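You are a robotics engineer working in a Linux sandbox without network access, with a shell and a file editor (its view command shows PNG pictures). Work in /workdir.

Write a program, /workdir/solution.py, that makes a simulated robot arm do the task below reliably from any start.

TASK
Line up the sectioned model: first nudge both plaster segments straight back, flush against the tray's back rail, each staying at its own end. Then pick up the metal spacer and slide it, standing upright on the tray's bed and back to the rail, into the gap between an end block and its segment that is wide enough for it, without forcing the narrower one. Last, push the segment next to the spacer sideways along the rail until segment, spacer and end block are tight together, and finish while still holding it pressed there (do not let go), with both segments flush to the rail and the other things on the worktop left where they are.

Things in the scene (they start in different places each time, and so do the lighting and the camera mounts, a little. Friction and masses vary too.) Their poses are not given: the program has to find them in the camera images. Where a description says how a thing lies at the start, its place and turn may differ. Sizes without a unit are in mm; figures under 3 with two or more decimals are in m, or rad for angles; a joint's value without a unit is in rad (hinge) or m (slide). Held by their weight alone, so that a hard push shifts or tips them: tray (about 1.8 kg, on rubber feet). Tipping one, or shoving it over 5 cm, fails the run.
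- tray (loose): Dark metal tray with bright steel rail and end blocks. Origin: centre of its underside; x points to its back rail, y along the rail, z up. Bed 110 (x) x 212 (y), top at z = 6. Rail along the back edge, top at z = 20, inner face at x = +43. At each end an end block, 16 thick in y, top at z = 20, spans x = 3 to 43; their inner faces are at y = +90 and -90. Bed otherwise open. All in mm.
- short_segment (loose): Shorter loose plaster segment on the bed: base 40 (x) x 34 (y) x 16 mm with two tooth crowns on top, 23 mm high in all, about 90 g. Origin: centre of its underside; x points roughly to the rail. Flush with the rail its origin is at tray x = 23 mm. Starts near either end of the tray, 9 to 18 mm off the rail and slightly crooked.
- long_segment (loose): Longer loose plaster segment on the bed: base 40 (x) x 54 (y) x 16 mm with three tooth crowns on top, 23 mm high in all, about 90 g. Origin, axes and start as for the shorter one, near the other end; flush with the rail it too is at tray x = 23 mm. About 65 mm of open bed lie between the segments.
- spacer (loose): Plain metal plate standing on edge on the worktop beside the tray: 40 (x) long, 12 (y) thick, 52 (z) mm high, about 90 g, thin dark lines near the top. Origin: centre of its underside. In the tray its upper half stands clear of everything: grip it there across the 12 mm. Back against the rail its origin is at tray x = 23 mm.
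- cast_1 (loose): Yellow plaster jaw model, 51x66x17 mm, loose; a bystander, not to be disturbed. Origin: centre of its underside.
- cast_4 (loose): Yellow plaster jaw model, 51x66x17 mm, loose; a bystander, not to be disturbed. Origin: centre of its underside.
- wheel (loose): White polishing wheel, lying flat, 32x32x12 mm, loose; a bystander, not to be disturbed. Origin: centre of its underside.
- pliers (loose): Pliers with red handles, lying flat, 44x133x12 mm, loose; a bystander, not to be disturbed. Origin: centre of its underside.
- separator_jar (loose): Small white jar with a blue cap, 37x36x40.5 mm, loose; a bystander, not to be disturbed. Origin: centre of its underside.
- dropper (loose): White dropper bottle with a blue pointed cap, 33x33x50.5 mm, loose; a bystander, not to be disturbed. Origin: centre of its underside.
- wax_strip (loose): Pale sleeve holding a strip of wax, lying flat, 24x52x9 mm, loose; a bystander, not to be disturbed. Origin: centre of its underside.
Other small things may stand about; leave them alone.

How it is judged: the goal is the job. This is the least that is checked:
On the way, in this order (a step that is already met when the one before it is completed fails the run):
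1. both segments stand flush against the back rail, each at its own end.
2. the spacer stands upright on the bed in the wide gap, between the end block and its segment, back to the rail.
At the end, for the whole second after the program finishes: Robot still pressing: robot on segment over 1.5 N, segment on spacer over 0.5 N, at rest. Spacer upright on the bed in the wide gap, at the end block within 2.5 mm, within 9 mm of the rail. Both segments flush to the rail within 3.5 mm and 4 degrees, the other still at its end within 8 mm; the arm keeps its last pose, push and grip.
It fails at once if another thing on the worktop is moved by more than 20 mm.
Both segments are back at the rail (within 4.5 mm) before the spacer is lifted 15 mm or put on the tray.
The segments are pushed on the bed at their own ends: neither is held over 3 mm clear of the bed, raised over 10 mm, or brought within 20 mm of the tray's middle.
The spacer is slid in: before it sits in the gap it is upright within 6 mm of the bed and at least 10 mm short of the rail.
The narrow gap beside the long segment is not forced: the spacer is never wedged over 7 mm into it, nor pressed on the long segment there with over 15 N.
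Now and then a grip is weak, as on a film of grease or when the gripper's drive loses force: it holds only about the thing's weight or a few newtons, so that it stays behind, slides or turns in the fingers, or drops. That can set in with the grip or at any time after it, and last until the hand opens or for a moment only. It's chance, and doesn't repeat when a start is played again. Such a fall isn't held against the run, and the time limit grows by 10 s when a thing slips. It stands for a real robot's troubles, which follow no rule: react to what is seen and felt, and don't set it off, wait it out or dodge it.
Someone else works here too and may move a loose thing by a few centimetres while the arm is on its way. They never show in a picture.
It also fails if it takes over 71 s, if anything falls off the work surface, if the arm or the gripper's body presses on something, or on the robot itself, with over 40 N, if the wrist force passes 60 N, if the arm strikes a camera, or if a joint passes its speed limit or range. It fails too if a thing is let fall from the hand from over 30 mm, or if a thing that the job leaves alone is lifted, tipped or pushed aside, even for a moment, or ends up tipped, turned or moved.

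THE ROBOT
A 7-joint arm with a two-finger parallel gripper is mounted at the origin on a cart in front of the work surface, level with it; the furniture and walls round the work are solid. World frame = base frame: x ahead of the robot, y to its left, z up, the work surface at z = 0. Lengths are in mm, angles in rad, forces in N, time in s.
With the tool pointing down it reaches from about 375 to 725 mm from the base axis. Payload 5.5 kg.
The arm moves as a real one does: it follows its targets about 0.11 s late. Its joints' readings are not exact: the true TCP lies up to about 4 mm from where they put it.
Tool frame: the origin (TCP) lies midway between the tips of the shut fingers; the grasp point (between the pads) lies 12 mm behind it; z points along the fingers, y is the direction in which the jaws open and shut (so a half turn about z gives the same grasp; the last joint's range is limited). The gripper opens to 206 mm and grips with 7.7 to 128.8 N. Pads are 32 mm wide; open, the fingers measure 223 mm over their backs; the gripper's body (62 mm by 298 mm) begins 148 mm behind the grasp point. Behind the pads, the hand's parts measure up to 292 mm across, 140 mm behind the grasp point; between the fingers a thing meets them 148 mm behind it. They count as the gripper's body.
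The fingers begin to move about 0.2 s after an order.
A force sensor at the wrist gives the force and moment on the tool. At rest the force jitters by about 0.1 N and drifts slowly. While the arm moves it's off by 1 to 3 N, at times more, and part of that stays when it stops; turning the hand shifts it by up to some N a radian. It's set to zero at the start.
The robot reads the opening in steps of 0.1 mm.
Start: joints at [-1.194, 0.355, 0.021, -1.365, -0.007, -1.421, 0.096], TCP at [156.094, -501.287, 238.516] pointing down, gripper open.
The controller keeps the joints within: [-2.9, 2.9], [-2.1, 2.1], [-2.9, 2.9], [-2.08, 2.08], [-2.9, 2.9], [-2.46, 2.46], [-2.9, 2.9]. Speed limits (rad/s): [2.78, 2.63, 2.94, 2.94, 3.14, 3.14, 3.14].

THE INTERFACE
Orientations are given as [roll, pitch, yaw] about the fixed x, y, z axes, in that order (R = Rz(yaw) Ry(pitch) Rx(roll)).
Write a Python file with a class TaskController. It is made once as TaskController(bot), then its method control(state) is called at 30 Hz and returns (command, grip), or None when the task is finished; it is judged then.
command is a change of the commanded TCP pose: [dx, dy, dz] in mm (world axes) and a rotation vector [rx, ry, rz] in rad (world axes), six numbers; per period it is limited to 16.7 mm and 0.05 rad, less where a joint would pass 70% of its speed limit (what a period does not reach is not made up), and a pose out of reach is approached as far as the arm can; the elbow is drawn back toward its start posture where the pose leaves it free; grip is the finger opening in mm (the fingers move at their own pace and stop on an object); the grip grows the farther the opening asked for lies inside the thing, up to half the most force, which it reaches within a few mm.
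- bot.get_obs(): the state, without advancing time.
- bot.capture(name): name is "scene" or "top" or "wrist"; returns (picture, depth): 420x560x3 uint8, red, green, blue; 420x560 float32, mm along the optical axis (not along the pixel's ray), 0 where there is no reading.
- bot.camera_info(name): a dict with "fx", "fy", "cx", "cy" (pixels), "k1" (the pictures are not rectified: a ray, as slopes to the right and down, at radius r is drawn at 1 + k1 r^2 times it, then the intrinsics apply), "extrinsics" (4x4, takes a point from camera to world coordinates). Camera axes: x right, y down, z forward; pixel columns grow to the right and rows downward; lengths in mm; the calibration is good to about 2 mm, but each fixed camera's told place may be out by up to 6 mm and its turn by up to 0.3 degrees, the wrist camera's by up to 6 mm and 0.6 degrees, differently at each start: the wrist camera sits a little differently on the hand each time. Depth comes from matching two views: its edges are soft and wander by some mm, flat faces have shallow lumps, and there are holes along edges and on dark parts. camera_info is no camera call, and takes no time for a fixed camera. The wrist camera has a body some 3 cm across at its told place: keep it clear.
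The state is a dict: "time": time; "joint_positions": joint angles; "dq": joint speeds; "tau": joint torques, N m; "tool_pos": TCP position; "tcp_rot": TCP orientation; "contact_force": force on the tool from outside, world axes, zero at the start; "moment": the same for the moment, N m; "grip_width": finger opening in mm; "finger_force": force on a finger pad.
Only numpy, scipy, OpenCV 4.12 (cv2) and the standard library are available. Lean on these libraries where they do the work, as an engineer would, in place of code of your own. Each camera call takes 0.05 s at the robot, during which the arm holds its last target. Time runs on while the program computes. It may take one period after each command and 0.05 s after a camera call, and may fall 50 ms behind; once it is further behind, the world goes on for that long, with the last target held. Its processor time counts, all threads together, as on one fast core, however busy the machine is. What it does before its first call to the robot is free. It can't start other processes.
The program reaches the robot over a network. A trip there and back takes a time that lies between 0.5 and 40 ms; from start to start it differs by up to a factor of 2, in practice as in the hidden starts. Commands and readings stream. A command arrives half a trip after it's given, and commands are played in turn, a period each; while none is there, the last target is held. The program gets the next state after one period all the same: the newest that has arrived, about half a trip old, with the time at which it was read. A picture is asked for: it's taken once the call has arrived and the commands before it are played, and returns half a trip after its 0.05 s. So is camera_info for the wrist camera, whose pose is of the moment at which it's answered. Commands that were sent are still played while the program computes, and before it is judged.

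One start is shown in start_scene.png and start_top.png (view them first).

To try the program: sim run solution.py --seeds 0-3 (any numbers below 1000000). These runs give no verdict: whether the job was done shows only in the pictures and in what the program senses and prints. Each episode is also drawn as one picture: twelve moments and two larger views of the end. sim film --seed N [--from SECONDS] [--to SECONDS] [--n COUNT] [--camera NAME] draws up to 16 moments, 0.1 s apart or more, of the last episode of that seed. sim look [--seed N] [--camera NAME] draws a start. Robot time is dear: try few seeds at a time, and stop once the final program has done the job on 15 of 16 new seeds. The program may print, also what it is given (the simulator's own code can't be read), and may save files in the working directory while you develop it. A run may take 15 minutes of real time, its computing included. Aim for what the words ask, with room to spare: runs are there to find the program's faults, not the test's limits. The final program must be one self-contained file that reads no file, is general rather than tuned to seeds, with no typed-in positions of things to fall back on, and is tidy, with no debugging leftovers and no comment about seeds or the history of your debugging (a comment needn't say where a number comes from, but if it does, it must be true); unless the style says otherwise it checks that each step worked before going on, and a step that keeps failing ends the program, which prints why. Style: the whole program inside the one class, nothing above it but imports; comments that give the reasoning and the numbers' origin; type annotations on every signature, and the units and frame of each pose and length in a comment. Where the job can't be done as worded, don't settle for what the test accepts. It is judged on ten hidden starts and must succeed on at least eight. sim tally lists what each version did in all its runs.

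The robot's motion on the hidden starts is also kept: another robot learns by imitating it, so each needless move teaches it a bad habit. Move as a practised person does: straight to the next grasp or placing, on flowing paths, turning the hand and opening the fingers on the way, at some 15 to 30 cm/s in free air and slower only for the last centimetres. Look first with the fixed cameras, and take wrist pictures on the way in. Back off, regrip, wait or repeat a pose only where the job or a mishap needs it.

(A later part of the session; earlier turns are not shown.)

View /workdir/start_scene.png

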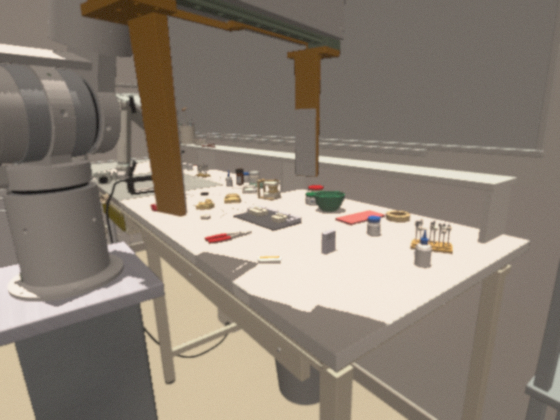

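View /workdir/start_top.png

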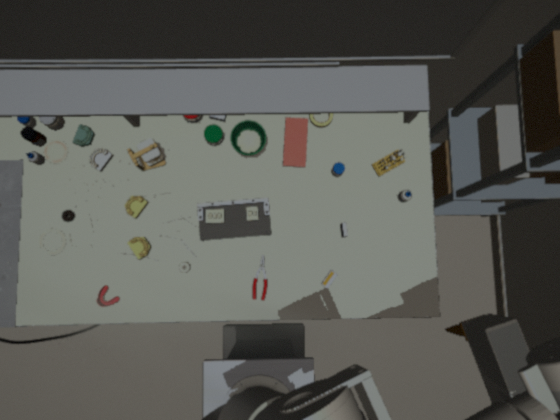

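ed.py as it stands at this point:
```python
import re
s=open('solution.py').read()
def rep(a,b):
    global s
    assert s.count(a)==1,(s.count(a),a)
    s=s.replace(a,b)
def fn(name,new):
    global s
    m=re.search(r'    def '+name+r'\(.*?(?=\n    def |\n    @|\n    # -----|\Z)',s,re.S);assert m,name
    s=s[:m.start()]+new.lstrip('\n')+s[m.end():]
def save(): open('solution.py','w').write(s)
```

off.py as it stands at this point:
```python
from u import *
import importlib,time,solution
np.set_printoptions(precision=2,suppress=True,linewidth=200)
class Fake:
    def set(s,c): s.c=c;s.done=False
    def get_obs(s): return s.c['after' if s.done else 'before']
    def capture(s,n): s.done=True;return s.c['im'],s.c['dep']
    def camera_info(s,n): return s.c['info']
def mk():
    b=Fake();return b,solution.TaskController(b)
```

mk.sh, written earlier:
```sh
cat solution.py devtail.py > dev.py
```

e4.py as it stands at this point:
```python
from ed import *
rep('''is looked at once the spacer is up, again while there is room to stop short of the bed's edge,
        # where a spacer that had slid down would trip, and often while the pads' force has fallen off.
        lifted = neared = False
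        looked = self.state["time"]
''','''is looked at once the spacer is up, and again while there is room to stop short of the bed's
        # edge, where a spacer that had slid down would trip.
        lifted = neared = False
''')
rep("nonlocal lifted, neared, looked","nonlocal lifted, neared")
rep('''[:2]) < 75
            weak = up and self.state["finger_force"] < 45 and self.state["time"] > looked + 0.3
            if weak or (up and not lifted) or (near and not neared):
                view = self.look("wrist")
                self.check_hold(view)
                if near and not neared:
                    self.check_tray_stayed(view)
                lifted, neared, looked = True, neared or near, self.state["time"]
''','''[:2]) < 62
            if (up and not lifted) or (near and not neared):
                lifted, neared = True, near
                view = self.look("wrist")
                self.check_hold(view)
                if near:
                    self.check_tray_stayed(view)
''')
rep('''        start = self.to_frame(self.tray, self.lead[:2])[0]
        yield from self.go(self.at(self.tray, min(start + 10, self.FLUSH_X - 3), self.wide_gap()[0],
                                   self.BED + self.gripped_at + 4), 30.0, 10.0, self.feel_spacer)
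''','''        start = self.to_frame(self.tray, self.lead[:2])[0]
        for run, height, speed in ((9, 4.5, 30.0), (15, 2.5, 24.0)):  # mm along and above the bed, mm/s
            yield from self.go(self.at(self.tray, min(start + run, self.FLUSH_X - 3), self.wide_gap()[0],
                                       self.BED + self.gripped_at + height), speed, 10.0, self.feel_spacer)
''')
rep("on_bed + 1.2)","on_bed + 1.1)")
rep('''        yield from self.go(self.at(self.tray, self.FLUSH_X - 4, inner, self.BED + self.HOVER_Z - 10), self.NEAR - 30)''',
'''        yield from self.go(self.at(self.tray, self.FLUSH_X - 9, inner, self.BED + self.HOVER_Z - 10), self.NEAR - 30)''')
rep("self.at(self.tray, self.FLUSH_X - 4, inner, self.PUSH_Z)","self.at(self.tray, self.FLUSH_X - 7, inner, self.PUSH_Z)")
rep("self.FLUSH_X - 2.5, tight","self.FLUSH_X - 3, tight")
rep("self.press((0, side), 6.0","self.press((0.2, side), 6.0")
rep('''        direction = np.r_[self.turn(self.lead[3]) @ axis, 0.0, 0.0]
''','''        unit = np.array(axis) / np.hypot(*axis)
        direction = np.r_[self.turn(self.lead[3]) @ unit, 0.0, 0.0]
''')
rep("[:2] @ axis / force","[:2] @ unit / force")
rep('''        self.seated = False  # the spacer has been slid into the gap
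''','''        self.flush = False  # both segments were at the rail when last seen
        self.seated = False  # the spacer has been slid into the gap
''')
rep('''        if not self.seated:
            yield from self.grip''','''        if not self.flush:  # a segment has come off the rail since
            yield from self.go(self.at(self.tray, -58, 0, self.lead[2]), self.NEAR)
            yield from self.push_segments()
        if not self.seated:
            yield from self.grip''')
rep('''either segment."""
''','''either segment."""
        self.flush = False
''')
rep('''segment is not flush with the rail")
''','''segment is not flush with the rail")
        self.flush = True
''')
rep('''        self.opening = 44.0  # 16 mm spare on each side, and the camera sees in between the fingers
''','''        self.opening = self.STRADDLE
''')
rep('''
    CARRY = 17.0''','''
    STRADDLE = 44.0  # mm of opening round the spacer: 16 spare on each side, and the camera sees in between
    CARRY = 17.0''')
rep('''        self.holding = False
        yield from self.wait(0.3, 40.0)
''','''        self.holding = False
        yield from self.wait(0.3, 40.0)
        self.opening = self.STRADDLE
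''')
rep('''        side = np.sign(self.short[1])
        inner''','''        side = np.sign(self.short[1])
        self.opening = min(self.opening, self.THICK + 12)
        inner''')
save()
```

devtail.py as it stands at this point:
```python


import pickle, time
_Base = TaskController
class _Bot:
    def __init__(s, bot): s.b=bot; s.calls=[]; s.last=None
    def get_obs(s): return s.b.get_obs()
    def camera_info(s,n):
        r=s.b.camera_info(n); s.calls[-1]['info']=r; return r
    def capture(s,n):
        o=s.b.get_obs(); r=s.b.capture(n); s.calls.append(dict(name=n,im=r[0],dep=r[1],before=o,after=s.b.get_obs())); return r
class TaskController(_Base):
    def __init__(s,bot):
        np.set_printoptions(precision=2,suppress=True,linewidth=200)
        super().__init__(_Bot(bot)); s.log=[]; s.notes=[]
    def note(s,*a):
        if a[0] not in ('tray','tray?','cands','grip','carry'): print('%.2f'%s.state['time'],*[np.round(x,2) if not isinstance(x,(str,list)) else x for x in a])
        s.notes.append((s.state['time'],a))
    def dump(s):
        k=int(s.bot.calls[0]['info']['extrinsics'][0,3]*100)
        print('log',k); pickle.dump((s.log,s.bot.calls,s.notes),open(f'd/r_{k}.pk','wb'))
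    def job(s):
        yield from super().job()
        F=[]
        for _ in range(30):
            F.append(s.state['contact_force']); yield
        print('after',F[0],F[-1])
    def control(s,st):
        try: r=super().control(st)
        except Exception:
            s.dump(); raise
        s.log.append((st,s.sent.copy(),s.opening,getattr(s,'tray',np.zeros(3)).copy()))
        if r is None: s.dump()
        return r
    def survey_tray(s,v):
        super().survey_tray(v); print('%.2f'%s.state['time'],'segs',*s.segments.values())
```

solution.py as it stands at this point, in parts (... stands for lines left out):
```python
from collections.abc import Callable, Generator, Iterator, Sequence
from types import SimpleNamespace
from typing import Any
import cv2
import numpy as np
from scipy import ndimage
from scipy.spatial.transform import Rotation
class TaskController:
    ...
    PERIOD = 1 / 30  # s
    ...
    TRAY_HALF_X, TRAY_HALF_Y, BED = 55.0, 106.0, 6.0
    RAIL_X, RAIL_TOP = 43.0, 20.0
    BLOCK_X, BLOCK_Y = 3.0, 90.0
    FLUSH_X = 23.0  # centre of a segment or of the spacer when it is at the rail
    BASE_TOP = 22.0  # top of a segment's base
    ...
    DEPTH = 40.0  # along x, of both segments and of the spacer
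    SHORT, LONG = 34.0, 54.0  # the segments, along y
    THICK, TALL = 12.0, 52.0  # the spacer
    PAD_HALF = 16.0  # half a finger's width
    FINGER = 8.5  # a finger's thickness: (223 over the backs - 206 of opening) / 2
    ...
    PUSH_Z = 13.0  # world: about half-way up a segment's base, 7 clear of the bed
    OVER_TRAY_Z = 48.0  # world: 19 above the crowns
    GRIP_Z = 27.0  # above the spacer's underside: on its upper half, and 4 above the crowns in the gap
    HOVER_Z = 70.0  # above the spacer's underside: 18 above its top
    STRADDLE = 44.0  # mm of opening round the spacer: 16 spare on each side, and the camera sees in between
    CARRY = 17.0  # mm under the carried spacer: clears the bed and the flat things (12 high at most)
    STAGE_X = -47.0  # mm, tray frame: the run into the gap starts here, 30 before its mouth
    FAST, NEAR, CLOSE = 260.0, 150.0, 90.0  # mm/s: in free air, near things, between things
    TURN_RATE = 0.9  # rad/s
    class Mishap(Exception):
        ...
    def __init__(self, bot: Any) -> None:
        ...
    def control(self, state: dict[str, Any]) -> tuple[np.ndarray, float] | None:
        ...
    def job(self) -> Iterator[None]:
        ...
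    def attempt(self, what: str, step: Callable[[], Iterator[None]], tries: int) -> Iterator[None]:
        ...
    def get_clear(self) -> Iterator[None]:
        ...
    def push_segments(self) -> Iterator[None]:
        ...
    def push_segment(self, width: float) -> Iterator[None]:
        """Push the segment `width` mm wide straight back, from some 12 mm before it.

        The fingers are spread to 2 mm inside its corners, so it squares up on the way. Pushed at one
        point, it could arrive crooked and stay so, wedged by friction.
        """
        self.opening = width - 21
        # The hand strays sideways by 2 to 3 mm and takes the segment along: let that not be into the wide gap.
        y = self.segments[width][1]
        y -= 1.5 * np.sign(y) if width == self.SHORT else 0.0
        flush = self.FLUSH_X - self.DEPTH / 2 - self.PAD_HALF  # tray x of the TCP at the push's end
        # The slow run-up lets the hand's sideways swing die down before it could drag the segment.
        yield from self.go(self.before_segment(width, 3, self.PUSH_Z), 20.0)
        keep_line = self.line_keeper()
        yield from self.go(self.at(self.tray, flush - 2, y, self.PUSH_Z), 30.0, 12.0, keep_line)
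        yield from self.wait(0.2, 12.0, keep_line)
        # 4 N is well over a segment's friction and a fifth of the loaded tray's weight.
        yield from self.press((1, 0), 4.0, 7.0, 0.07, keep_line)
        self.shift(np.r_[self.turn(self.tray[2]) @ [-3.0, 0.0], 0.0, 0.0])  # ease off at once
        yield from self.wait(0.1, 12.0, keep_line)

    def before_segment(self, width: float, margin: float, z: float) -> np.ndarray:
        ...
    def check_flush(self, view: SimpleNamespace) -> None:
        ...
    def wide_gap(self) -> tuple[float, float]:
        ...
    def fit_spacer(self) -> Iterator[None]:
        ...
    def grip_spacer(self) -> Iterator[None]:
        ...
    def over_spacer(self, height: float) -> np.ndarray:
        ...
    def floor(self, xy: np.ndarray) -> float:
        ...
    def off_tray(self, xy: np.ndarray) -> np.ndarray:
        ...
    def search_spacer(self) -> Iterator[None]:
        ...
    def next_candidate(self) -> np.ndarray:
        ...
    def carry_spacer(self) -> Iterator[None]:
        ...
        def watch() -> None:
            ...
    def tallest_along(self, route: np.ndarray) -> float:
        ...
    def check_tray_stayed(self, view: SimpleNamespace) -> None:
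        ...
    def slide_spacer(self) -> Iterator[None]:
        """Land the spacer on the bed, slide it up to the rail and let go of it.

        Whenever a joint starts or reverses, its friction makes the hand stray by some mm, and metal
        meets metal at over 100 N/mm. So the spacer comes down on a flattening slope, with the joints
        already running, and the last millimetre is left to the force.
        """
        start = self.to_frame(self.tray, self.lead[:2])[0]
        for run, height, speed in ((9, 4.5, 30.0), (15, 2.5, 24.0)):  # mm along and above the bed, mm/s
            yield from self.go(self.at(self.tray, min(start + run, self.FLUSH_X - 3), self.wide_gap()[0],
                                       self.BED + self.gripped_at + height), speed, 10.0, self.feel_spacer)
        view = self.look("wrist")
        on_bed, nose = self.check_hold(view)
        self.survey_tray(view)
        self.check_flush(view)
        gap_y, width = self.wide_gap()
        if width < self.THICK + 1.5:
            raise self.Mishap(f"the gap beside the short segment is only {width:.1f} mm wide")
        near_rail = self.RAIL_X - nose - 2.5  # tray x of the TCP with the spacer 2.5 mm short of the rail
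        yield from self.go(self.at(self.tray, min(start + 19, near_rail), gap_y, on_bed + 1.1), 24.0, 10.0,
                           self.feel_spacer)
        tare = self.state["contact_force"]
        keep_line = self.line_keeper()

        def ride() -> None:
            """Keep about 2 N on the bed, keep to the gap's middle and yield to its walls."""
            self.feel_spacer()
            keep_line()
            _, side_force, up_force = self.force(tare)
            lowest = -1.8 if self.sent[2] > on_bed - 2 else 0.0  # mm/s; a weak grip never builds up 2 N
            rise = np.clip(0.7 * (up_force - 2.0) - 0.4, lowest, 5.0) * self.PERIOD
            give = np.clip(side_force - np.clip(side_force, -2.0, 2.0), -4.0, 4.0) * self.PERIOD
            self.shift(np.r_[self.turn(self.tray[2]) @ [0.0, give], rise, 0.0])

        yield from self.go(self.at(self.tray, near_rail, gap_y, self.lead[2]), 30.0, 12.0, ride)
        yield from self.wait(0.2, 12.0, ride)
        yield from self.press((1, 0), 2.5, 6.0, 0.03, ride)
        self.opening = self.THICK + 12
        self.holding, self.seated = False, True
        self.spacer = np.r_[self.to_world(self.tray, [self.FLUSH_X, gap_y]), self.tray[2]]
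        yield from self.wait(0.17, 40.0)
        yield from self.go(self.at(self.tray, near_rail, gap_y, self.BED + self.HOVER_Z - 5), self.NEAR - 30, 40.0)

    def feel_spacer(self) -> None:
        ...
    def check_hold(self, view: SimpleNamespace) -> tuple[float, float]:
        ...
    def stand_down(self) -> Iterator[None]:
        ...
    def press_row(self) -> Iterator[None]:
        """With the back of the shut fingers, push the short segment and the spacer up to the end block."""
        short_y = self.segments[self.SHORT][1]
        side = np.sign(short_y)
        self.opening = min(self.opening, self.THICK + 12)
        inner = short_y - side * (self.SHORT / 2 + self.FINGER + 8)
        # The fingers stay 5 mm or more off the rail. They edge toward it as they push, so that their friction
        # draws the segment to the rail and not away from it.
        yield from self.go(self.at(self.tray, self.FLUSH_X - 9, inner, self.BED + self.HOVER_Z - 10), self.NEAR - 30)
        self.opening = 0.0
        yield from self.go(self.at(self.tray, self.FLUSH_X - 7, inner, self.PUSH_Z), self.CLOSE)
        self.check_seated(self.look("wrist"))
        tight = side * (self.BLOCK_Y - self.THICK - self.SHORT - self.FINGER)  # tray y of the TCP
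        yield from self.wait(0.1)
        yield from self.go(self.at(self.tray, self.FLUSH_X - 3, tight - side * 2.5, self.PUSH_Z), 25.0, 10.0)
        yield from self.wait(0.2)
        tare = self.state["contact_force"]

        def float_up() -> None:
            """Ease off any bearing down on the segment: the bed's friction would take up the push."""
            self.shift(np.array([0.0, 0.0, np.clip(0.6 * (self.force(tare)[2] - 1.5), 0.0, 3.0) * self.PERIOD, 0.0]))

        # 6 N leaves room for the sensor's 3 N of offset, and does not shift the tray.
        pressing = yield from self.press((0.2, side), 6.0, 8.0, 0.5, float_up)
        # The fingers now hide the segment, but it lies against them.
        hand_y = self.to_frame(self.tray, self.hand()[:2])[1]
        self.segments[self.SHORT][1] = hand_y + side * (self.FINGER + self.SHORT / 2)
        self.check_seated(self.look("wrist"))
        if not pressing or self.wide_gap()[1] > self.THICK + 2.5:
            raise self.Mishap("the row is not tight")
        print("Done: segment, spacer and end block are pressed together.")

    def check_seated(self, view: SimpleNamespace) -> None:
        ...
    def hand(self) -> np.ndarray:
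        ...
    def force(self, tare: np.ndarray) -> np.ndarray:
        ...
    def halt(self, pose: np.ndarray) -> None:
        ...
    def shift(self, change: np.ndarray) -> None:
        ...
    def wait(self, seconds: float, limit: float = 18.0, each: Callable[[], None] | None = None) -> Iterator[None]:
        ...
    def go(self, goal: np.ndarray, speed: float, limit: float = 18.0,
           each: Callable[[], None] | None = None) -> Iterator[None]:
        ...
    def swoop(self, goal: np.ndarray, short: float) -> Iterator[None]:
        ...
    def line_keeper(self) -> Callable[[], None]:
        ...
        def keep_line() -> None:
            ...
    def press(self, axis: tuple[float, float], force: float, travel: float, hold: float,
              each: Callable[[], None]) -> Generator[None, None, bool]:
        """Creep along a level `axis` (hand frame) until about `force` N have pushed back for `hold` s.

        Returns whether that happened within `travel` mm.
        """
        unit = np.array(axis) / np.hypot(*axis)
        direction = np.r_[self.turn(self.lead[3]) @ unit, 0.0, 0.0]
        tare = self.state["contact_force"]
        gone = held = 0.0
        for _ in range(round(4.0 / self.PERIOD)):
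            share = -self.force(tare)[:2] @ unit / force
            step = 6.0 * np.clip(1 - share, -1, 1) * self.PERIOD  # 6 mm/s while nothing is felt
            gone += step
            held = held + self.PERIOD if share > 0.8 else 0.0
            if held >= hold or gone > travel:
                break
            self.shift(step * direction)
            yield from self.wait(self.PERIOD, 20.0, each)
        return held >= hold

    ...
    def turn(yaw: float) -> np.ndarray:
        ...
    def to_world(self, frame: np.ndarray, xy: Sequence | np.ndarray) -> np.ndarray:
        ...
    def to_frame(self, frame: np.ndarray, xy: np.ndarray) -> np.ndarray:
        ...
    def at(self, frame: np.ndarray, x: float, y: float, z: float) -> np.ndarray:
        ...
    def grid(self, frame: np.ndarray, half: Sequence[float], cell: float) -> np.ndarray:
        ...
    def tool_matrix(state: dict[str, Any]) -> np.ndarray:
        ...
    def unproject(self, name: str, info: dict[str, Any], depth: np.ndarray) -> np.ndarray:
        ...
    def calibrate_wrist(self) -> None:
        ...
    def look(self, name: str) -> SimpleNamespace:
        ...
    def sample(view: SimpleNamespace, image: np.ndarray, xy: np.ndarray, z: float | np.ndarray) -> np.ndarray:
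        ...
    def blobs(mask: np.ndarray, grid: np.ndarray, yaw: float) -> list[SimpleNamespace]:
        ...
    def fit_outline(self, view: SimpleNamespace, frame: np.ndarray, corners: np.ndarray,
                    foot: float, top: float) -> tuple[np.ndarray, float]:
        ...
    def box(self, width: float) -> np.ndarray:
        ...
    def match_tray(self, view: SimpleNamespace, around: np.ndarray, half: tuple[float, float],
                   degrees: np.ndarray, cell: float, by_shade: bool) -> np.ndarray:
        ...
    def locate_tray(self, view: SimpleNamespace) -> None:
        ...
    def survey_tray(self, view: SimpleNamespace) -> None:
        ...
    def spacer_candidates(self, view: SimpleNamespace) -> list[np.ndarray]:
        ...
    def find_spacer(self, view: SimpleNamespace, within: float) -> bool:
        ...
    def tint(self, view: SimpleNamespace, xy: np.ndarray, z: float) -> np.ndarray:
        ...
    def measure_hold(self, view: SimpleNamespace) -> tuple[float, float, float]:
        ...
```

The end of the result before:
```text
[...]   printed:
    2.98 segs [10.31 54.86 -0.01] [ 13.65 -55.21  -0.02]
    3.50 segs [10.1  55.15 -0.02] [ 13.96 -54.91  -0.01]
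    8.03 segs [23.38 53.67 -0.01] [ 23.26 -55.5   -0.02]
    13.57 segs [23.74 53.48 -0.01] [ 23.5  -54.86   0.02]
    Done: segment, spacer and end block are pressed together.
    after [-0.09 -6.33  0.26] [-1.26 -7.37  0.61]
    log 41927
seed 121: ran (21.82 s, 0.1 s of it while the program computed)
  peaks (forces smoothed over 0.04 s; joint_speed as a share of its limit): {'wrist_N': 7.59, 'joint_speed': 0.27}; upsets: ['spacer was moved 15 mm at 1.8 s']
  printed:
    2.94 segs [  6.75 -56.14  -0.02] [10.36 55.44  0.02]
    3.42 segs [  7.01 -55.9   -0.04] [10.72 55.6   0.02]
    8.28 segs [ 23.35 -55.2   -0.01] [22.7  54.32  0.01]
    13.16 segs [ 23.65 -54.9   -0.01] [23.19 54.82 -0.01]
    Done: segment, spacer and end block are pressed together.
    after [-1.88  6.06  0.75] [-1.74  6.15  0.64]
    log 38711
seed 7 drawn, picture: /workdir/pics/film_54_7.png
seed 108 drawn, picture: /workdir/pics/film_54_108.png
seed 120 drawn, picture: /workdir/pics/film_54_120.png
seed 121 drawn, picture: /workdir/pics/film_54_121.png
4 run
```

```bash
cd /workdir; cat > e9.py <<'E'
from ed import *
rep('''        def float_up() -> None:
            """Ease off any bearing down on the segment: the bed's friction would take up the push."""
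            self.shift(np.array([0.0, 0.0, np.clip(0.6 * (self.force(tare)[2] - 1.5), 0.0, 3.0) * self.PERIOD, 0.0]))
''','''        def ease() -> None:
            """Ease off bearing on the rail or the bed with over 1 N: their friction would take up the push."""
            back, _, up = np.clip(self.force(tare) * [-1, 0, 1] - 1.0, 0.0, 3.5) * self.PERIOD  # 1 mm/s per N
            self.shift(np.r_[self.turn(self.tray[2]) @ [-back, 0.0], up, 0.0])
''')
rep("self.press((0.2, side), 6.0, 8.0, 0.5, float_up)","self.press((0.12, side), 6.0, 8.0, 0.7, ease)")
save()
E
python3 e9.py; sh mk.sh; sim run dev.py --seeds 7,12,13,2 | grep -v segs; python3 plot.py 42278 15 24
```

View /workdir/a.png

```text
seed 7: ran (24.91 s, 0.1 s of it while the program computed)
  peaks (forces smoothed over 0.04 s; joint_speed as a share of its limit): {'wrist_N': 11.33, 'joint_speed': 0.38}
  printed:
    Done: segment, spacer and end block are pressed together.
    after [ 0.09  6.46 -0.13] [-0.47  6.42 -0.14]
    log 42278
seed 12: ran (23.61 s, 0.1 s of it while the program computed)
  peaks (forces smoothed over 0.04 s; joint_speed as a share of its limit): {'wrist_N': 9.66, 'joint_speed': 0.33}
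  printed:
    Done: segment, spacer and end block are pressed together.
    after [-0.21  8.59  2.56] [-0.19  7.96  0.73]
    log 40266
seed 13: ran (24.57 s, 0.1 s of it while the program computed)
  peaks (forces smoothed over 0.04 s; joint_speed as a share of its limit): {'wrist_N': 12.04, 'joint_speed': 0.32}; upsets: ['spacer was moved 32 mm at 1.5 s']
  printed:
    Done: segment, spacer and end block are pressed together.
    after [-2.58 10.07  1.7 ] [-2.45 10.02  1.68]
    log 42183
seed 2: ran (22.54 s, 0.11 s of it while the program computed)
  peaks (forces smoothed over 0.04 s; joint_speed as a share of its limit): {'wrist_N': 9.5, 'joint_speed': 0.26}; upsets: ['spacer was moved 19 mm at 9.3 s']
  printed:
    Done: segment, spacer and end block are pressed together.
    after [-0.89  9.28  1.53] [-0.9   9.19  1.65]
    log 40773
seed 2 drawn, picture: /workdir/pics/film_58_2.png
seed 7 drawn, picture: /workdir/pics/film_58_7.png
seed 12 drawn, picture: /workdir/pics/film_58_12.png
seed 13 drawn, picture: /workdir/pics/film_58_13.png
4 run
```

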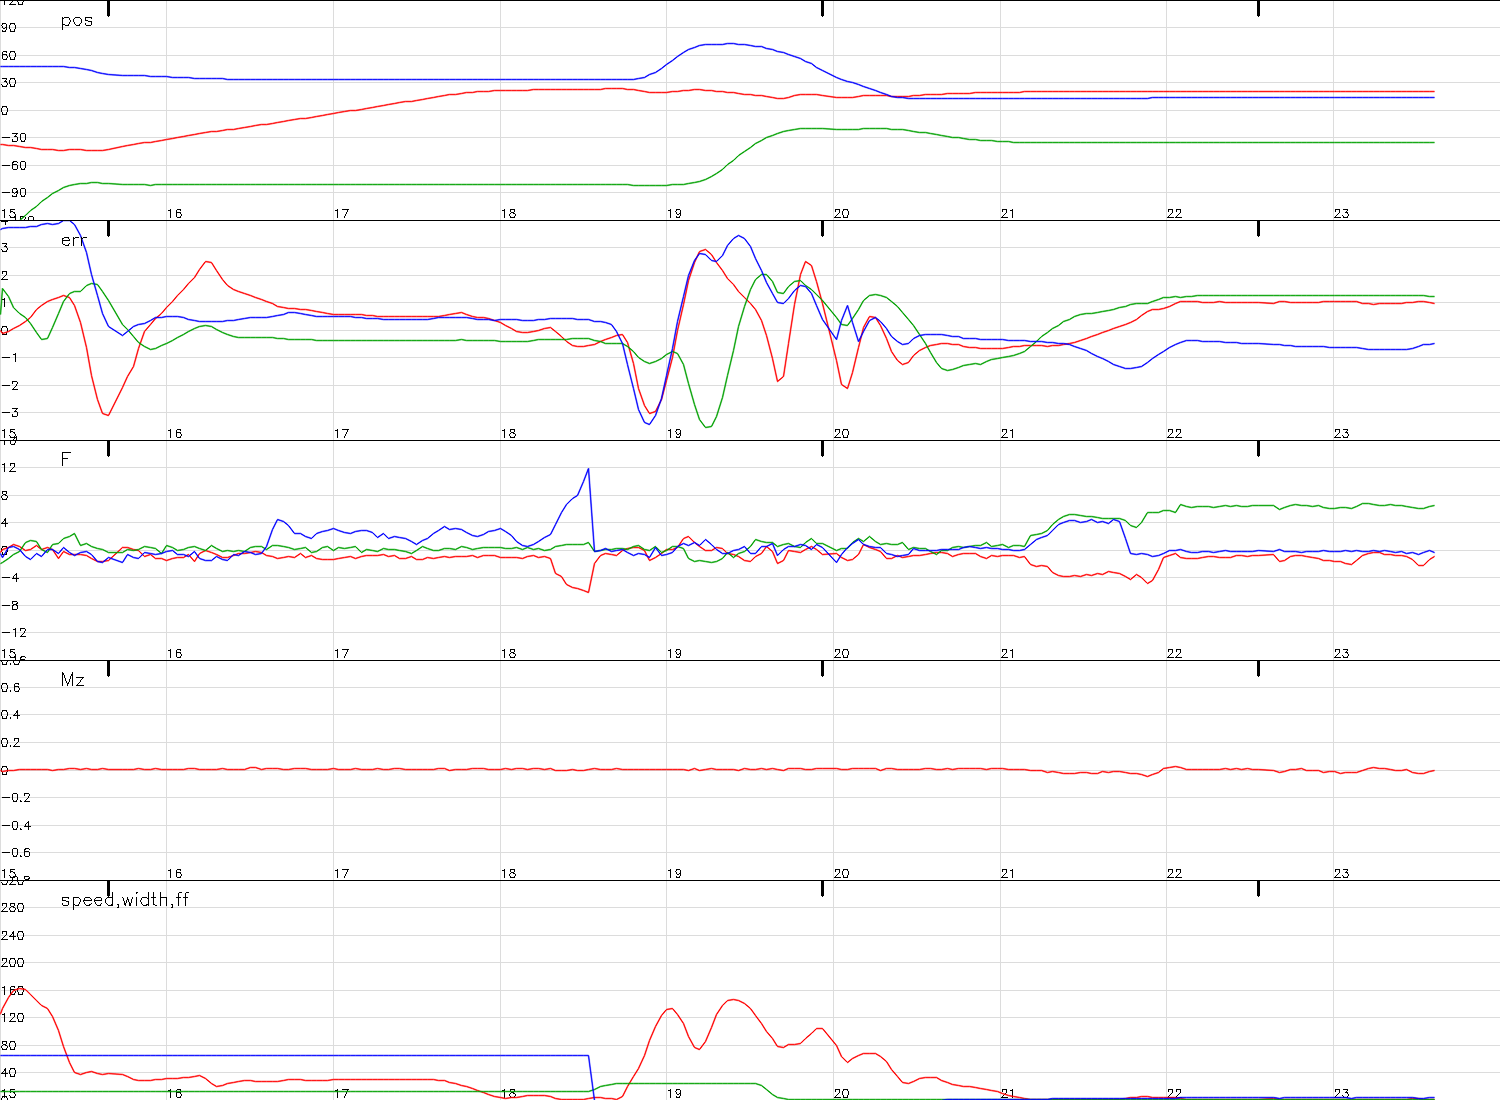

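```bash
cd /workdir; cat > e10.py <<'E'
from ed import *
rep('''        yield from self.wait(0.2, 12.0, keep_line)
''','')
rep('''        yield from self.wait(0.2, 12.0, ride)
''','')
rep('''self.PUSH_Z), 25.0, 10.0)
        yield from self.wait(0.2)
''','''self.PUSH_Z), 25.0, 10.0)
''')
rep('''        tare = self.state["contact_force"]
        gone = held = 0.0
''','''        tare = self.state["contact_force"]  # the hand still trails the lead, and so is short of the stop
        yield from self.wait(0.2, 12.0, each)
        gone = held = 0.0
''')
rep('''with over 1 N: their friction would take up the push."""
            back, _, up = np.clip(self.force(tare) * [-1, 0, 1] - 1.0, 0.0, 3.5) * self.PERIOD  # 1 mm/s per N
''','''with over 1.5 N: their friction would take up the push."""
            back, _, up = np.clip(0.6 * (self.force(tare) * [-1, 0, 1] - 1.5), 0.0, 3.0) * self.PERIOD
''')
rep("self.press((0.12, side), 6.0, 8.0, 0.7, ease)","self.press((0, side), 6.0, 8.0, 0.6, ease)")
rep('''        unit = np.array(axis) / np.hypot(*axis)
        direction = np.r_[self.turn(self.lead[3]) @ unit, 0.0, 0.0]
''','''        direction = np.r_[self.turn(self.lead[3]) @ axis, 0.0, 0.0]
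''')
rep("[:2] @ unit / force","[:2] @ axis / force")
rep("Creep along a level `axis`","Creep along a level unit `axis`")
rep("self.FLUSH_X - 3, tight","self.FLUSH_X - 4, tight")
save()
E
python3 e10.py; python3 - <<'E'
s=open('/workdir/devtail.py').read()
s=s.replace("        F=[]\n","        F=[];p0=s.hand()\n").replace("print('after',F[0],F[-1])","print('after',F[0],F[-1],'moved',s.hand()-p0,'z',p0[2],'dips',[s.dip(v) for v in [s.look('wrist')]])")
s+='''    def dip(s,view):
        return np.array([np.median(s.sample(view,view.height,s.grid(np.r_[s.to_world(s.tray,[40,f[1]+e*(w/2-9)]),s.tray[2]],(6,3),.5),20.).min(0)) for w,f in s.segments.items() for e in(-1,1)])
'''
open('/workdir/devtail.py','w').write(s)
E
sh mk.sh; sim run dev.py --seeds 7,13,2,11 | grep -v "segs\|drawn"
```

```text
seed 7: ran (24.28 s, 0.09 s of it while the program computed)
  peaks (forces smoothed over 0.04 s; joint_speed as a share of its limit): {'wrist_N': 12.77, 'joint_speed': 0.38}
  printed:
    Done: segment, spacer and end block are pressed together.
    after [-1.08  6.87 -0.19] [-0.78  7.16 -0.1 ] moved [-0.05 -0.   -0.02  0.  ] z 13.140767962831209 dips [array([20.08, 20.2 , 19.78, 19.62], dtype=float32)]
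    log 42278
seed 13: ran (24.62 s, 0.1 s of it while the program computed)
  peaks (forces smoothed over 0.04 s; joint_speed as a share of its limit): {'wrist_N': 9.95, 'joint_speed': 0.32}; upsets: ['spacer was moved 32 mm at 1.5 s']
  printed:
    Done: segment, spacer and end block are pressed together.
    after [ 0.82  5.07 -0.08] [0.36 9.02 0.48] moved [ 0.02 -0.07  0.   -0.  ] z 12.501436932637386 dips [array([19.81, 20.08, 19.85, 20.31], dtype=float32)]
    log 42183
seed 2: ran (22.54 s, 0.09 s of it while the program computed)
  peaks (forces smoothed over 0.04 s; joint_speed as a share of its limit): {'wrist_N': 10.27, 'joint_speed': 0.26}; upsets: ['spacer was moved 19 mm at 9.3 s']
  printed:
    Done: segment, spacer and end block are pressed together.
    after [-1.07  9.19  1.22] [-1.16  9.2   1.14] moved [0.01 0.01 0.01 0.  ] z 13.417276315287692 dips [array([20.02, 19.87, 20.35, 19.65], dtype=float32)]
    log 40773
seed 11: ran (24.17 s, 0.1 s of it while the program computed)
  peaks (forces smoothed over 0.04 s; joint_speed as a share of its limit): {'wrist_N': 8.59, 'joint_speed': 0.24}
  printed:
    Done: segment, spacer and end block are pressed together.
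    after [-1.14 -6.26  1.02] [-1.04 -6.31  0.99] moved [ 0. -0. -0. -0.] z 13.38205712769934 dips [array([17.73, 17.97, 19.63, 19.97], dtype=float32)]
    log 39899
4 run
```

```bash
cd /workdir; python3 - <<'E'
from off import *
b,c=mk()
for k in (42278,42183,40773,39899):
    log,calls,notes=pickle.load(open(f'd/r_{k}.pk','rb'));tr=log[-1][3];print(k)
    L=log[-75::4]
    print(' F',np.array([(st['contact_force'][:2]@c.turn(tr[2]))[1] for st,s,o,_ in L]))
    print(' cmd-meas',np.array([c.to_frame(tr,s[:2])[1]-c.to_frame(tr,st['tool_pos'][:2])[1]-0.38 for st,s,o,_ in L]))
E
```

```text
42278
 F [0.92 0.09 0.36 0.65 0.47 2.09 4.7  6.33 5.84 6.44 6.87 6.65 6.66 6.86 6.86 6.88 6.77 6.84 6.93]
 cmd-meas [-3.47 -2.48 -1.85 -0.71 -0.32 -0.8  -1.1  -1.19 -1.31 -1.41 -1.4  -1.44 -1.43 -1.45 -1.44 -1.44 -1.44 -1.43 -1.43]
42183
 F [-0.93  0.63 -0.42  0.1   0.24  0.19  0.24  5.62  5.1   5.16  4.99  5.13  5.01  5.02  5.08  5.08  4.99  5.15  7.86]
 cmd-meas [-4.28 -5.34 -4.56 -3.3  -2.2  -1.09 -0.51 -0.48 -0.53 -0.58 -0.65 -0.7  -0.7  -0.7  -0.71 -0.69 -0.71 -0.7  -0.65]
40773
 F [0.14 0.92 0.93 0.26 0.58 0.65 0.9  7.71 8.67 8.78 8.68 8.77 8.71 8.76 8.56 8.76 8.62 8.61 8.59]
 cmd-meas [-4.32 -5.29 -4.24 -2.8  -1.71 -0.85 -0.76 -0.77 -0.52 -0.28 -0.05  0.15  0.14  0.14  0.14  0.14  0.14  0.13  0.13]
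39899
 F [-0.28  0.06 -0.3  -0.24 -0.5  -0.29 -2.87 -5.94 -6.29 -6.31 -6.39 -6.35 -6.32 -6.37 -6.26 -6.35 -6.3  -6.3  -6.39]
 cmd-meas [6.   3.61 2.57 0.58 0.54 0.82 0.89 1.02 0.97 0.93 0.91 0.88 0.87 0.88 0.88 0.88 0.87 0.87 0.88]
```

```bash
cd /workdir; cat > e11.py <<'E'
from ed import *
rep('''            step = 6.0 * np.clip(1 - share, -1, 1) * self.PERIOD  # 6 mm/s while nothing is felt
''','''            # 6 mm/s while nothing is felt. It backs off only from twice the force: the sticking joints
            # follow late, and would let the push fade afterwards.
            step = 6.0 * (np.clip(1 - share, 0, 1) + np.clip(2 - share, -1, 0)) * self.PERIOD
''')
save()
E
python3 e11.py; awk 'length>120' solution.py; sed -n 125,200p solution.py; sim run solution.py --seeds 200-207 | grep -v drawn
```

```text
            self.shift(np.r_[4 * force / np.linalg.norm(force), 0.0])
        yield from self.wait(0.35, np.inf)
        if self.holding:
            yield from self.stand_down()
        yield from self.go(np.r_[self.lead[:2], max(self.lead[2], self.BED + self.HOVER_Z), self.lead[3]],
                           self.CLOSE, 35.0)
        yield from self.wait(0.2)

    def push_segments(self) -> Iterator[None]:
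        """Push the segments to the rail in turn, ending with the one on the spacer's side."""
        far = -np.sign(self.to_frame(self.tray, self.spacer[:2])[1])
        self.opening = self.SHORT - 21
        yield from self.swoop(self.at(self.tray, -58, far * self.BLOCK_Y / 2, self.OVER_TRAY_Z), 0.0)
        self.survey_tray(self.look("wrist"))
        first, *rest = sorted(self.astray, key=lambda width: -far * self.segments[width][1])
        yield from self.go(self.before_segment(first, 18, self.OVER_TRAY_Z - 8), self.NEAR)
        aim = self.before_segment(first, 12, self.PUSH_Z)
        yield from self.go(aim, self.CLOSE)
        # The hand trails the lead and is still above the segments: a last look, slow and close.
        self.survey_tray(self.look("wrist"))
        if np.linalg.norm(self.before_segment(first, 12, self.PUSH_Z) - aim) > 6:
            raise self.Mishap("the tray has been moved")
        yield from self.push_segment(first)
        for width in rest:
            # Back far enough to pass before the other segment, then across over the open bed.
            across = self.before_segment(width, 12, self.PUSH_Z + 2)
            x, _ = self.to_frame(self.tray, across[:2])
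            yield from self.go(self.at(self.tray, min(x + 12, -20), self.segments[first][1], self.PUSH_Z), 60.0)
            yield from self.go(self.at(self.tray, x - 2, 0.3 * self.segments[first][1], self.PUSH_Z + 4), self.NEAR)
            self.opening = width - 21
            yield from self.go(across, self.NEAR)
            yield from self.push_segment(width)
        view = self.look("wrist")
        self.survey_tray(view)
        self.check_flush(view)
        # Off the segment before rising, or the fingers' friction would lift it.
        x, y = self.to_frame(self.tray, self.lead[:2])
        yield from self.go(self.at(self.tray, x - 5, y, self.PUSH_Z), 50.0)
        yield from self.go(self.at(self.tray, x - 7, y, self.HOVER_Z - 8), self.NEAR)

    def push_segment(self, width: float) -> Iterator[None]:
        """Push the segment `width` mm wide straight back, from some 12 mm before it.

        The fingers are spread to 2 mm inside its corners, so it squares up on the way. Pushed at one
        point, it could arrive crooked and stay so, wedged by friction.
        """
        self.opening = width - 21
        # The hand strays sideways by 2 to 3 mm and takes the segment along: let that not be into the wide gap.
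        y = self.segments[width][1]
        y -= 1.5 * np.sign(y) if width == self.SHORT else 0.0
        flush = self.FLUSH_X - self.DEPTH / 2 - self.PAD_HALF  # tray x of the TCP at the push's end
        # The slow run-up lets the hand's sideways swing die down before it could drag the segment.
        yield from self.go(self.before_segment(width, 3, self.PUSH_Z), 20.0)
        keep_line = self.line_keeper()
        yield from self.go(self.at(self.tray, flush - 2, y, self.PUSH_Z), 30.0, 12.0, keep_line)
        # 4 N is well over a segment's friction and a fifth of the loaded tray's weight.
        yield from self.press((1, 0), 4.0, 7.0, 0.07, keep_line)
        self.shift(np.r_[self.turn(self.tray[2]) @ [-3.0, 0.0], 0.0, 0.0])  # ease off at once
        yield from self.wait(0.1, 12.0, keep_line)

    def before_segment(self, width: float, margin: float, z: float) -> np.ndarray:
        """Pose at world height z, with the fingers `margin` mm short of the segment `width` mm wide."""
        x, y, _ = self.segments[width]
        return self.at(self.tray, x - self.DEPTH / 2 - self.PAD_HALF - margin, y, z)

    def check_flush(self, view: SimpleNamespace) -> None:
        """Make sure that no slit shows between the rail and either end of either segment."""
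        self.astray = set()
        for width, (_, y, _) in self.segments.items():
            for end in (-1, 1):
                spot = self.to_world(self.tray, [self.RAIL_X - 3, y + end * (width / 2 - 9)])
                grid = self.grid(np.r_[spot, self.tray[2]], (6, 3), 0.5)
                dip = np.median(self.sample(view, view.height, grid, self.RAIL_TOP).min(0))
                # Through the blur a slit of some 3 mm dips to about 10 mm in height; without one it reads 20.
                if not dip > 13.5:
                    self.astray.add(width)
seed 200: ran (23.3 s, 0.1 s of it while the program computed)
  peaks (forces smoothed over 0.04 s; joint_speed as a share of its limit): {'wrist_N': 10.07, 'joint_speed': 0.2}
  printed:
    Done: segment, spacer and end block are pressed together.
seed 201: ran (22.42 s, 0.11 s of it while the program computed)
  peaks (forces smoothed over 0.04 s; joint_speed as a share of its limit): {'wrist_N': 13.74, 'joint_speed': 0.2}
  printed:
    Done: segment, spacer and end block are pressed together.
seed 202: ran (22.41 s, 0.1 s of it while the program computed)
  peaks (forces smoothed over 0.04 s; joint_speed as a share of its limit): {'wrist_N': 12.9, 'joint_speed': 0.29}
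  printed:
    Done: segment, spacer and end block are pressed together.
seed 203: ran (22.36 s, 0.1 s of it while the program computed)
  peaks (forces smoothed over 0.04 s; joint_speed as a share of its limit): {'wrist_N': 8.74, 'joint_speed': 0.35}; upsets: ['spacer was moved 23 mm at 9.3 s']
  printed:
    Done: segment, spacer and end block are pressed together.
seed 204: ran (23.54 s, 0.09 s of it while the program computed)
  peaks (forces smoothed over 0.04 s; joint_speed as a share of its limit): {'wrist_N': 8.02, 'joint_speed': 0.25}
  printed:
    Done: segment, spacer and end block are pressed together.
seed 205: ran (22.93 s, 0.1 s of it while the program computed)
  peaks (forces smoothed over 0.04 s; joint_speed as a share of its limit): {'wrist_N': 9.43, 'joint_speed': 0.26}; upsets: ['spacer was moved 21 mm at 1.9 s']
  printed:
    Done: segment, spacer and end block are pressed together.
seed 206: ran (20.61 s, 0.1 s of it while the program computed)
  peaks (forces smoothed over 0.04 s; joint_speed as a share of its limit): {'wrist_N': 9.13, 'joint_speed': 0.35}; upsets: ['spacer was moved 22 mm at 1.9 s']
  printed:
    Done: segment, spacer and end block are pressed together.
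seed 207: ran (22.13 s, 0.09 s of it while the program computed)
  peaks (forces smoothed over 0.04 s; joint_speed as a share of its limit): {'wrist_N': 16.78, 'joint_speed': 0.3}; upsets: ['spacer was moved 16 mm at 1.6 s']
  printed:
    Done: segment, spacer and end block are pressed together.
8 run
```

```bash
cd /workdir; sim run solution.py --seeds 208-215 | grep -v drawn; python3 - <<'E'
import cv2,glob,numpy as np
T=[];U=[]
for s in range(200,216):
    im=cv2.imread(sorted(glob.glob(f'pics/film_*_{s}.png'))[-1])
    c=cv2.resize(im[835:965,140:500],None,fx=1.45,fy=1.45,interpolation=cv2.INTER_CUBIC);cv2.putText(c,str(s),(4,18),0,.6,(0,0,255),2);T.append(c)
    c=im[780:1010,700:1090].copy();cv2.putText(c,str(s),(4,18),0,.6,(0,0,255),2);U.append(c)
T+= [T[0]*0]*2
cv2.imwrite('a.png',np.vstack([np.hstack(T[i:i+3]) for i in range(0,18,3)]))
cv2.imwrite('b.png',np.vstack([np.hstack(U[i:i+4]) for i in range(0,16,4)]))
E
sim tally | tail -8
```

View /workdir/a.png

View /workdir/b.png

```text
seed 208: ran (21.57 s, 0.11 s of it while the program computed)
  peaks (forces smoothed over 0.04 s; joint_speed as a share of its limit): {'wrist_N': 9.4, 'joint_speed': 0.21}
  printed:
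    Done: segment, spacer and end block are pressed together.
seed 209: ran (21.79 s, 0.11 s of it while the program computed)
  peaks (forces smoothed over 0.04 s; joint_speed as a share of its limit): {'wrist_N': 12.05, 'joint_speed': 0.39}
  printed:
    Done: segment, spacer and end block are pressed together.
seed 210: ran (22.72 s, 0.11 s of it while the program computed)
  peaks (forces smoothed over 0.04 s; joint_speed as a share of its limit): {'wrist_N': 8.77, 'joint_speed': 0.21}; upsets: ['spacer was moved 23 mm at 9.8 s']
  printed:
    Done: segment, spacer and end block are pressed together.
seed 211: ran (23.26 s, 0.12 s of it while the program computed)
  peaks (forces smoothed over 0.04 s; joint_speed as a share of its limit): {'wrist_N': 8.59, 'joint_speed': 0.2}; upsets: ['spacer was moved 22 mm at 9.8 s']
  printed:
    Done: segment, spacer and end block are pressed together.
seed 212: ran (22.09 s, 0.1 s of it while the program computed)
  peaks (forces smoothed over 0.04 s; joint_speed as a share of its limit): {'wrist_N': 9.63, 'joint_speed': 0.2}
  printed:
    Done: segment, spacer and end block are pressed together.
seed 213: ran (22.67 s, 0.1 s of it while the program computed)
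  peaks (forces smoothed over 0.04 s; joint_speed as a share of its limit): {'wrist_N': 7.71, 'joint_speed': 0.2}
  printed:
    Done: segment, spacer and end block are pressed together.
seed 214: ran (22.21 s, 0.1 s of it while the program computed)
  peaks (forces smoothed over 0.04 s; joint_speed as a share of its limit): {'wrist_N': 11.65, 'joint_speed': 0.24}; upsets: ['spacer was moved 24 mm at 1.7 s']
  printed:
    Done: segment, spacer and end block are pressed together.
seed 215: ran (24.07 s, 0.1 s of it while the program computed)
  peaks (forces smoothed over 0.04 s; joint_speed as a share of its limit): {'wrist_N': 7.98, 'joint_speed': 0.38}; upsets: ['spacer was moved 25 mm at 1.4 s']
  printed:
    Done: segment, spacer and end block are pressed together.
8 run
version 12, devi.py: 1 runs, on seeds 14; peak wrist force 12 N, highest fall 0 mm, largest shift of a thing to be left alone 0 mm
version 13, solution.py: 16 runs, on seeds 100-115; peak wrist force 17 N, highest fall 1 mm, largest shift of a thing to be left alone 0 mm
version 14, dev.py: 1 runs, on seeds 108; peak wrist force 9 N, highest fall 0 mm, largest shift of a thing to be left alone 0 mm
version 15, dev.py: 4 runs, on seeds 7,11,13,108; peak wrist force 12 N, highest fall 0 mm, largest shift of a thing to be left alone 0 mm
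version 16, dev.py: 4 runs, on seeds 7,108,120-121; peak wrist force 11 N, highest fall 0 mm, largest shift of a thing to be left alone 0 mm
version 17, dev.py: 4 runs, on seeds 2,7,12-13; peak wrist force 12 N, highest fall 0 mm, largest shift of a thing to be left alone 0 mm
version 18, dev.py: 4 runs, on seeds 2,7,11,13; peak wrist force 13 N, highest fall 0 mm, largest shift of a thing to be left alone 0 mm
version 19, solution.py as it stands: 16 runs, on seeds 200-215; peak wrist force 17 N, highest fall 0 mm, largest shift of a thing to be left alone 0 mm
```

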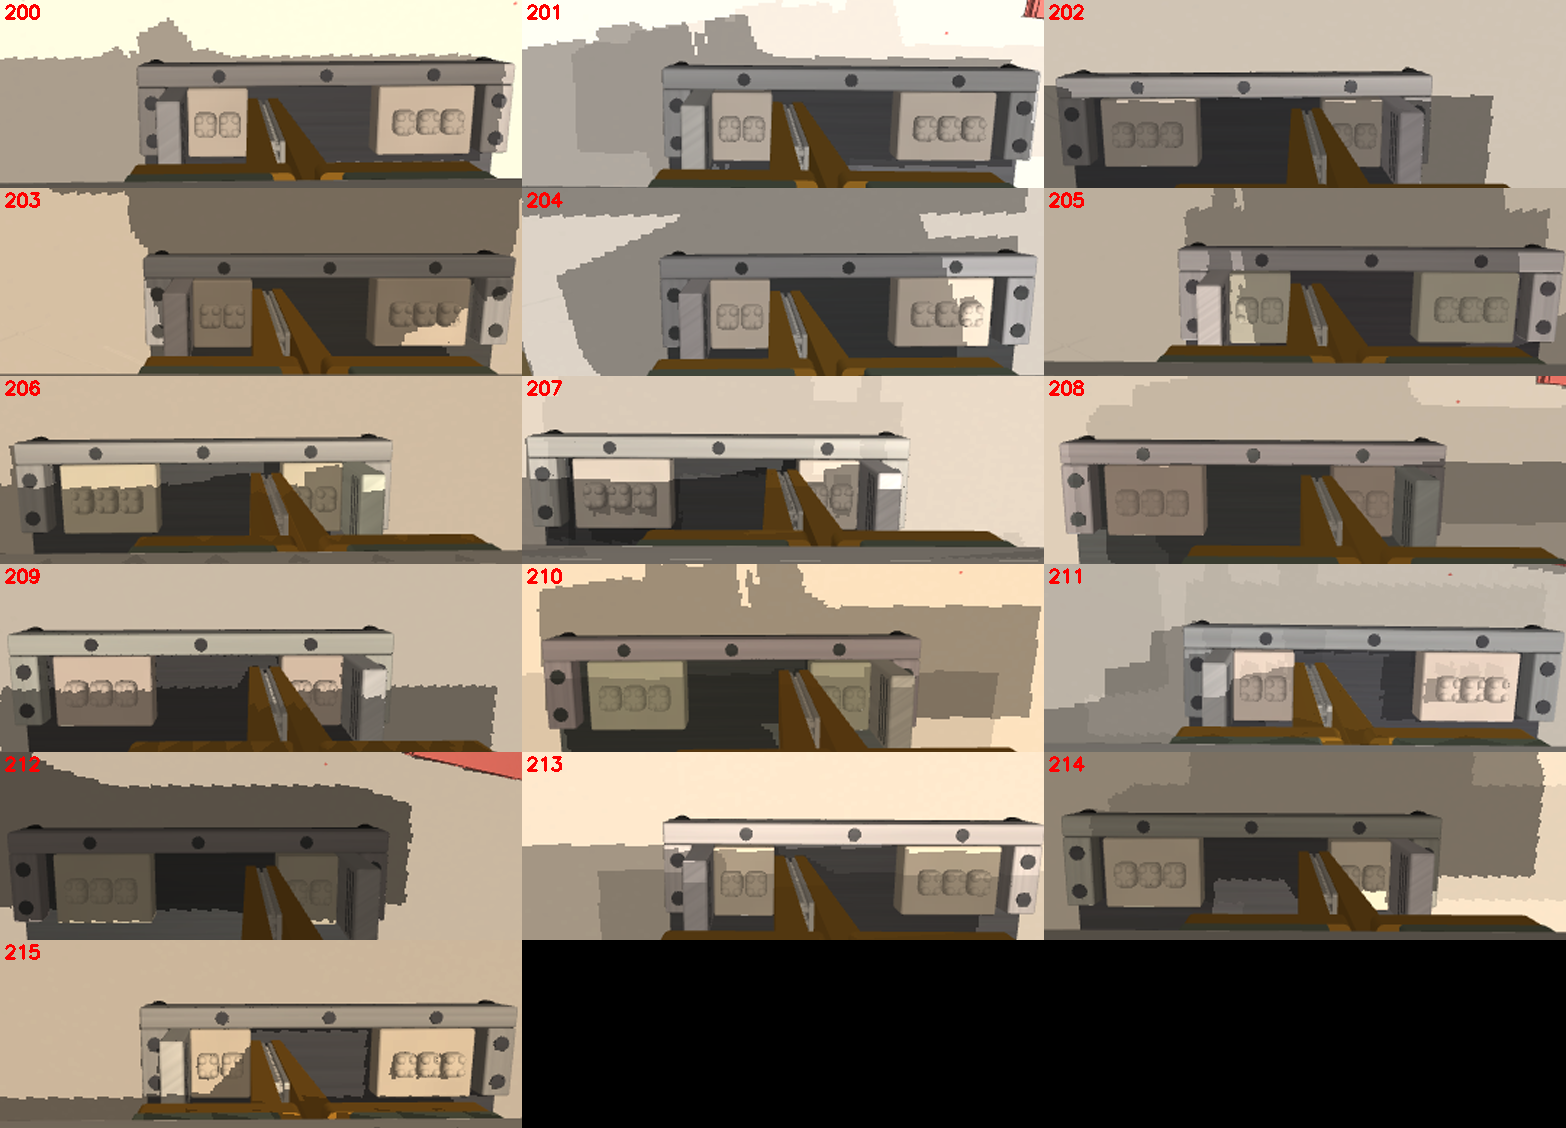

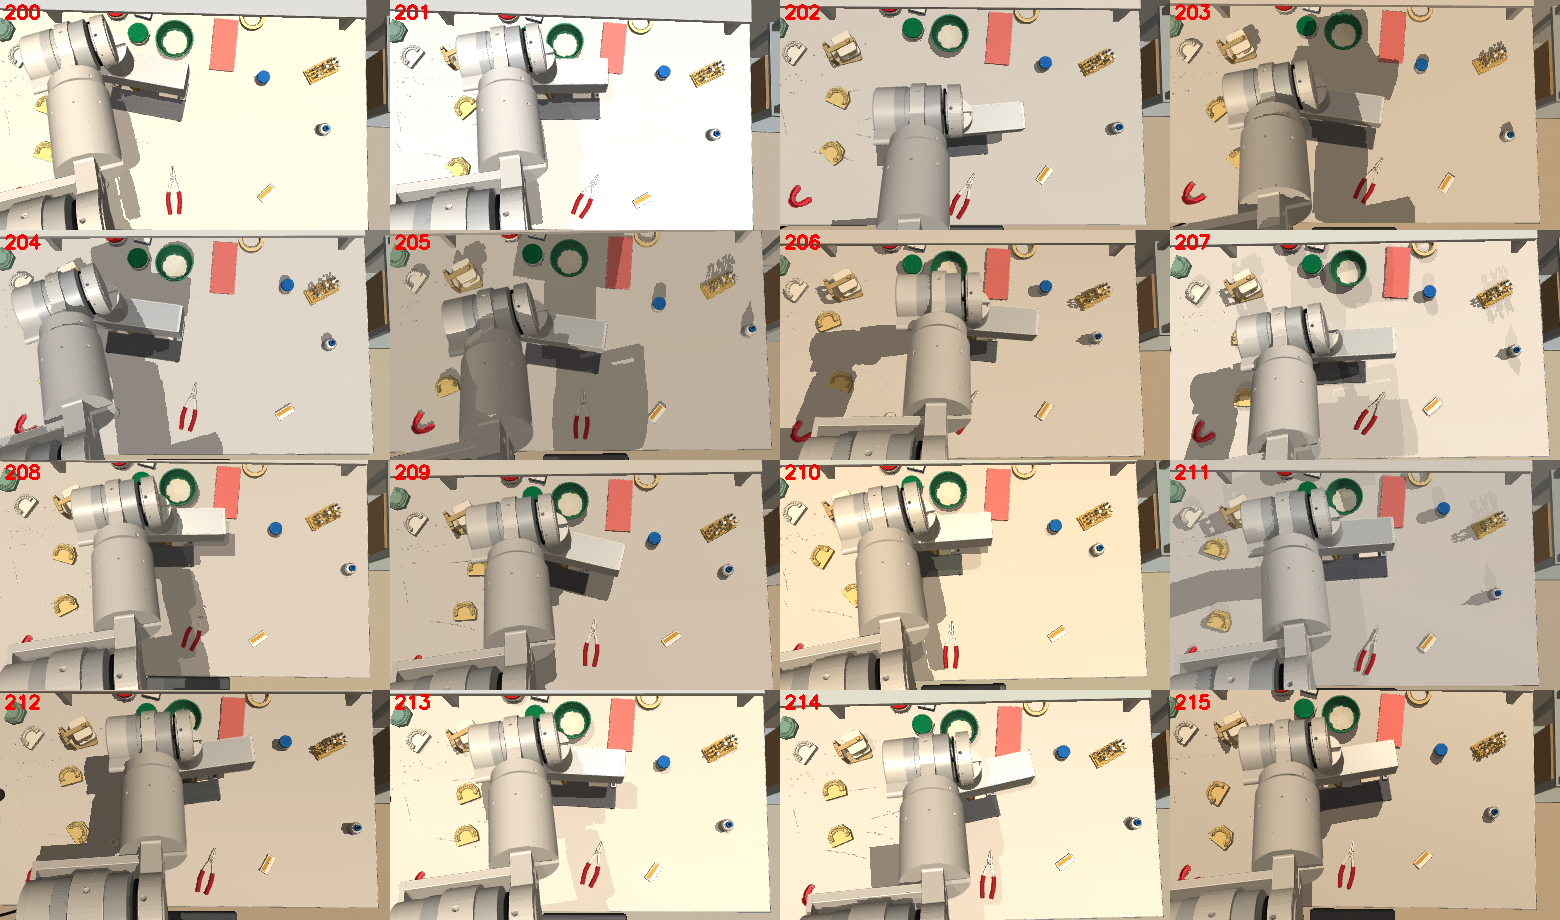

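```bash
cd /workdir; sim tally | head -13; rm -rf d __pycache__ a.png b.png c.png e[0-9]*.py ed.py t[0-9].py v[0-9].py probe?.py dev*.py inj.py off.py u.py wv.py plot.py mk.sh solution_*.py; ls; grep -n "note\|seed\|print" solution.py
```

```text
versions 1-7: 24 runs
version 8, devi.py: 1 runs, on seeds 10; peak wrist force 8 N, highest fall 10 mm, largest shift of a thing to be left alone 0 mm
version 9, devi.py: 1 runs, on seeds 11; peak wrist force 10 N, highest fall 1 mm, largest shift of a thing to be left alone 0 mm
version 10, devi.py: 1 runs, on seeds 12; peak wrist force 9 N, highest fall 0 mm, largest shift of a thing to be left alone 0 mm
version 11, devi.py: 1 runs, on seeds 13; peak wrist force 10 N, highest fall 0 mm, largest shift of a thing to be left alone 0 mm
version 12, devi.py: 1 runs, on seeds 14; peak wrist force 12 N, highest fall 0 mm, largest shift of a thing to be left alone 0 mm
version 13, solution.py: 16 runs, on seeds 100-115; peak wrist force 17 N, highest fall 1 mm, largest shift of a thing to be left alone 0 mm
version 14, dev.py: 1 runs, on seeds 108; peak wrist force 9 N, highest fall 0 mm, largest shift of a thing to be left alone 0 mm
version 15, dev.py: 4 runs, on seeds 7,11,13,108; peak wrist force 12 N, highest fall 0 mm, largest shift of a thing to be left alone 0 mm
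version 16, dev.py: 4 runs, on seeds 7,108,120-121; peak wrist force 11 N, highest fall 0 mm, largest shift of a thing to be left alone 0 mm
version 17, dev.py: 4 runs, on seeds 2,7,12-13; peak wrist force 12 N, highest fall 0 mm, largest shift of a thing to be left alone 0 mm
version 18, dev.py: 4 runs, on seeds 2,7,11,13; peak wrist force 13 N, highest fall 0 mm, largest shift of a thing to be left alone 0 mm
version 19, solution.py as it stands: 16 runs, on seeds 200-215; peak wrist force 17 N, highest fall 0 mm, largest shift of a thing to be left alone 0 mm
pics
solution.py
start_scene.png
start_top.png
85:            print(f"Stopped: {why}")
116:                print(f"{self.state['time']:.1f} s, {what}, try {count}: {why}")
263:        """Distance in mm of world points `xy` from the tray's footprint."""
439:        print("Done: segment, spacer and end block are pressed together.")
```

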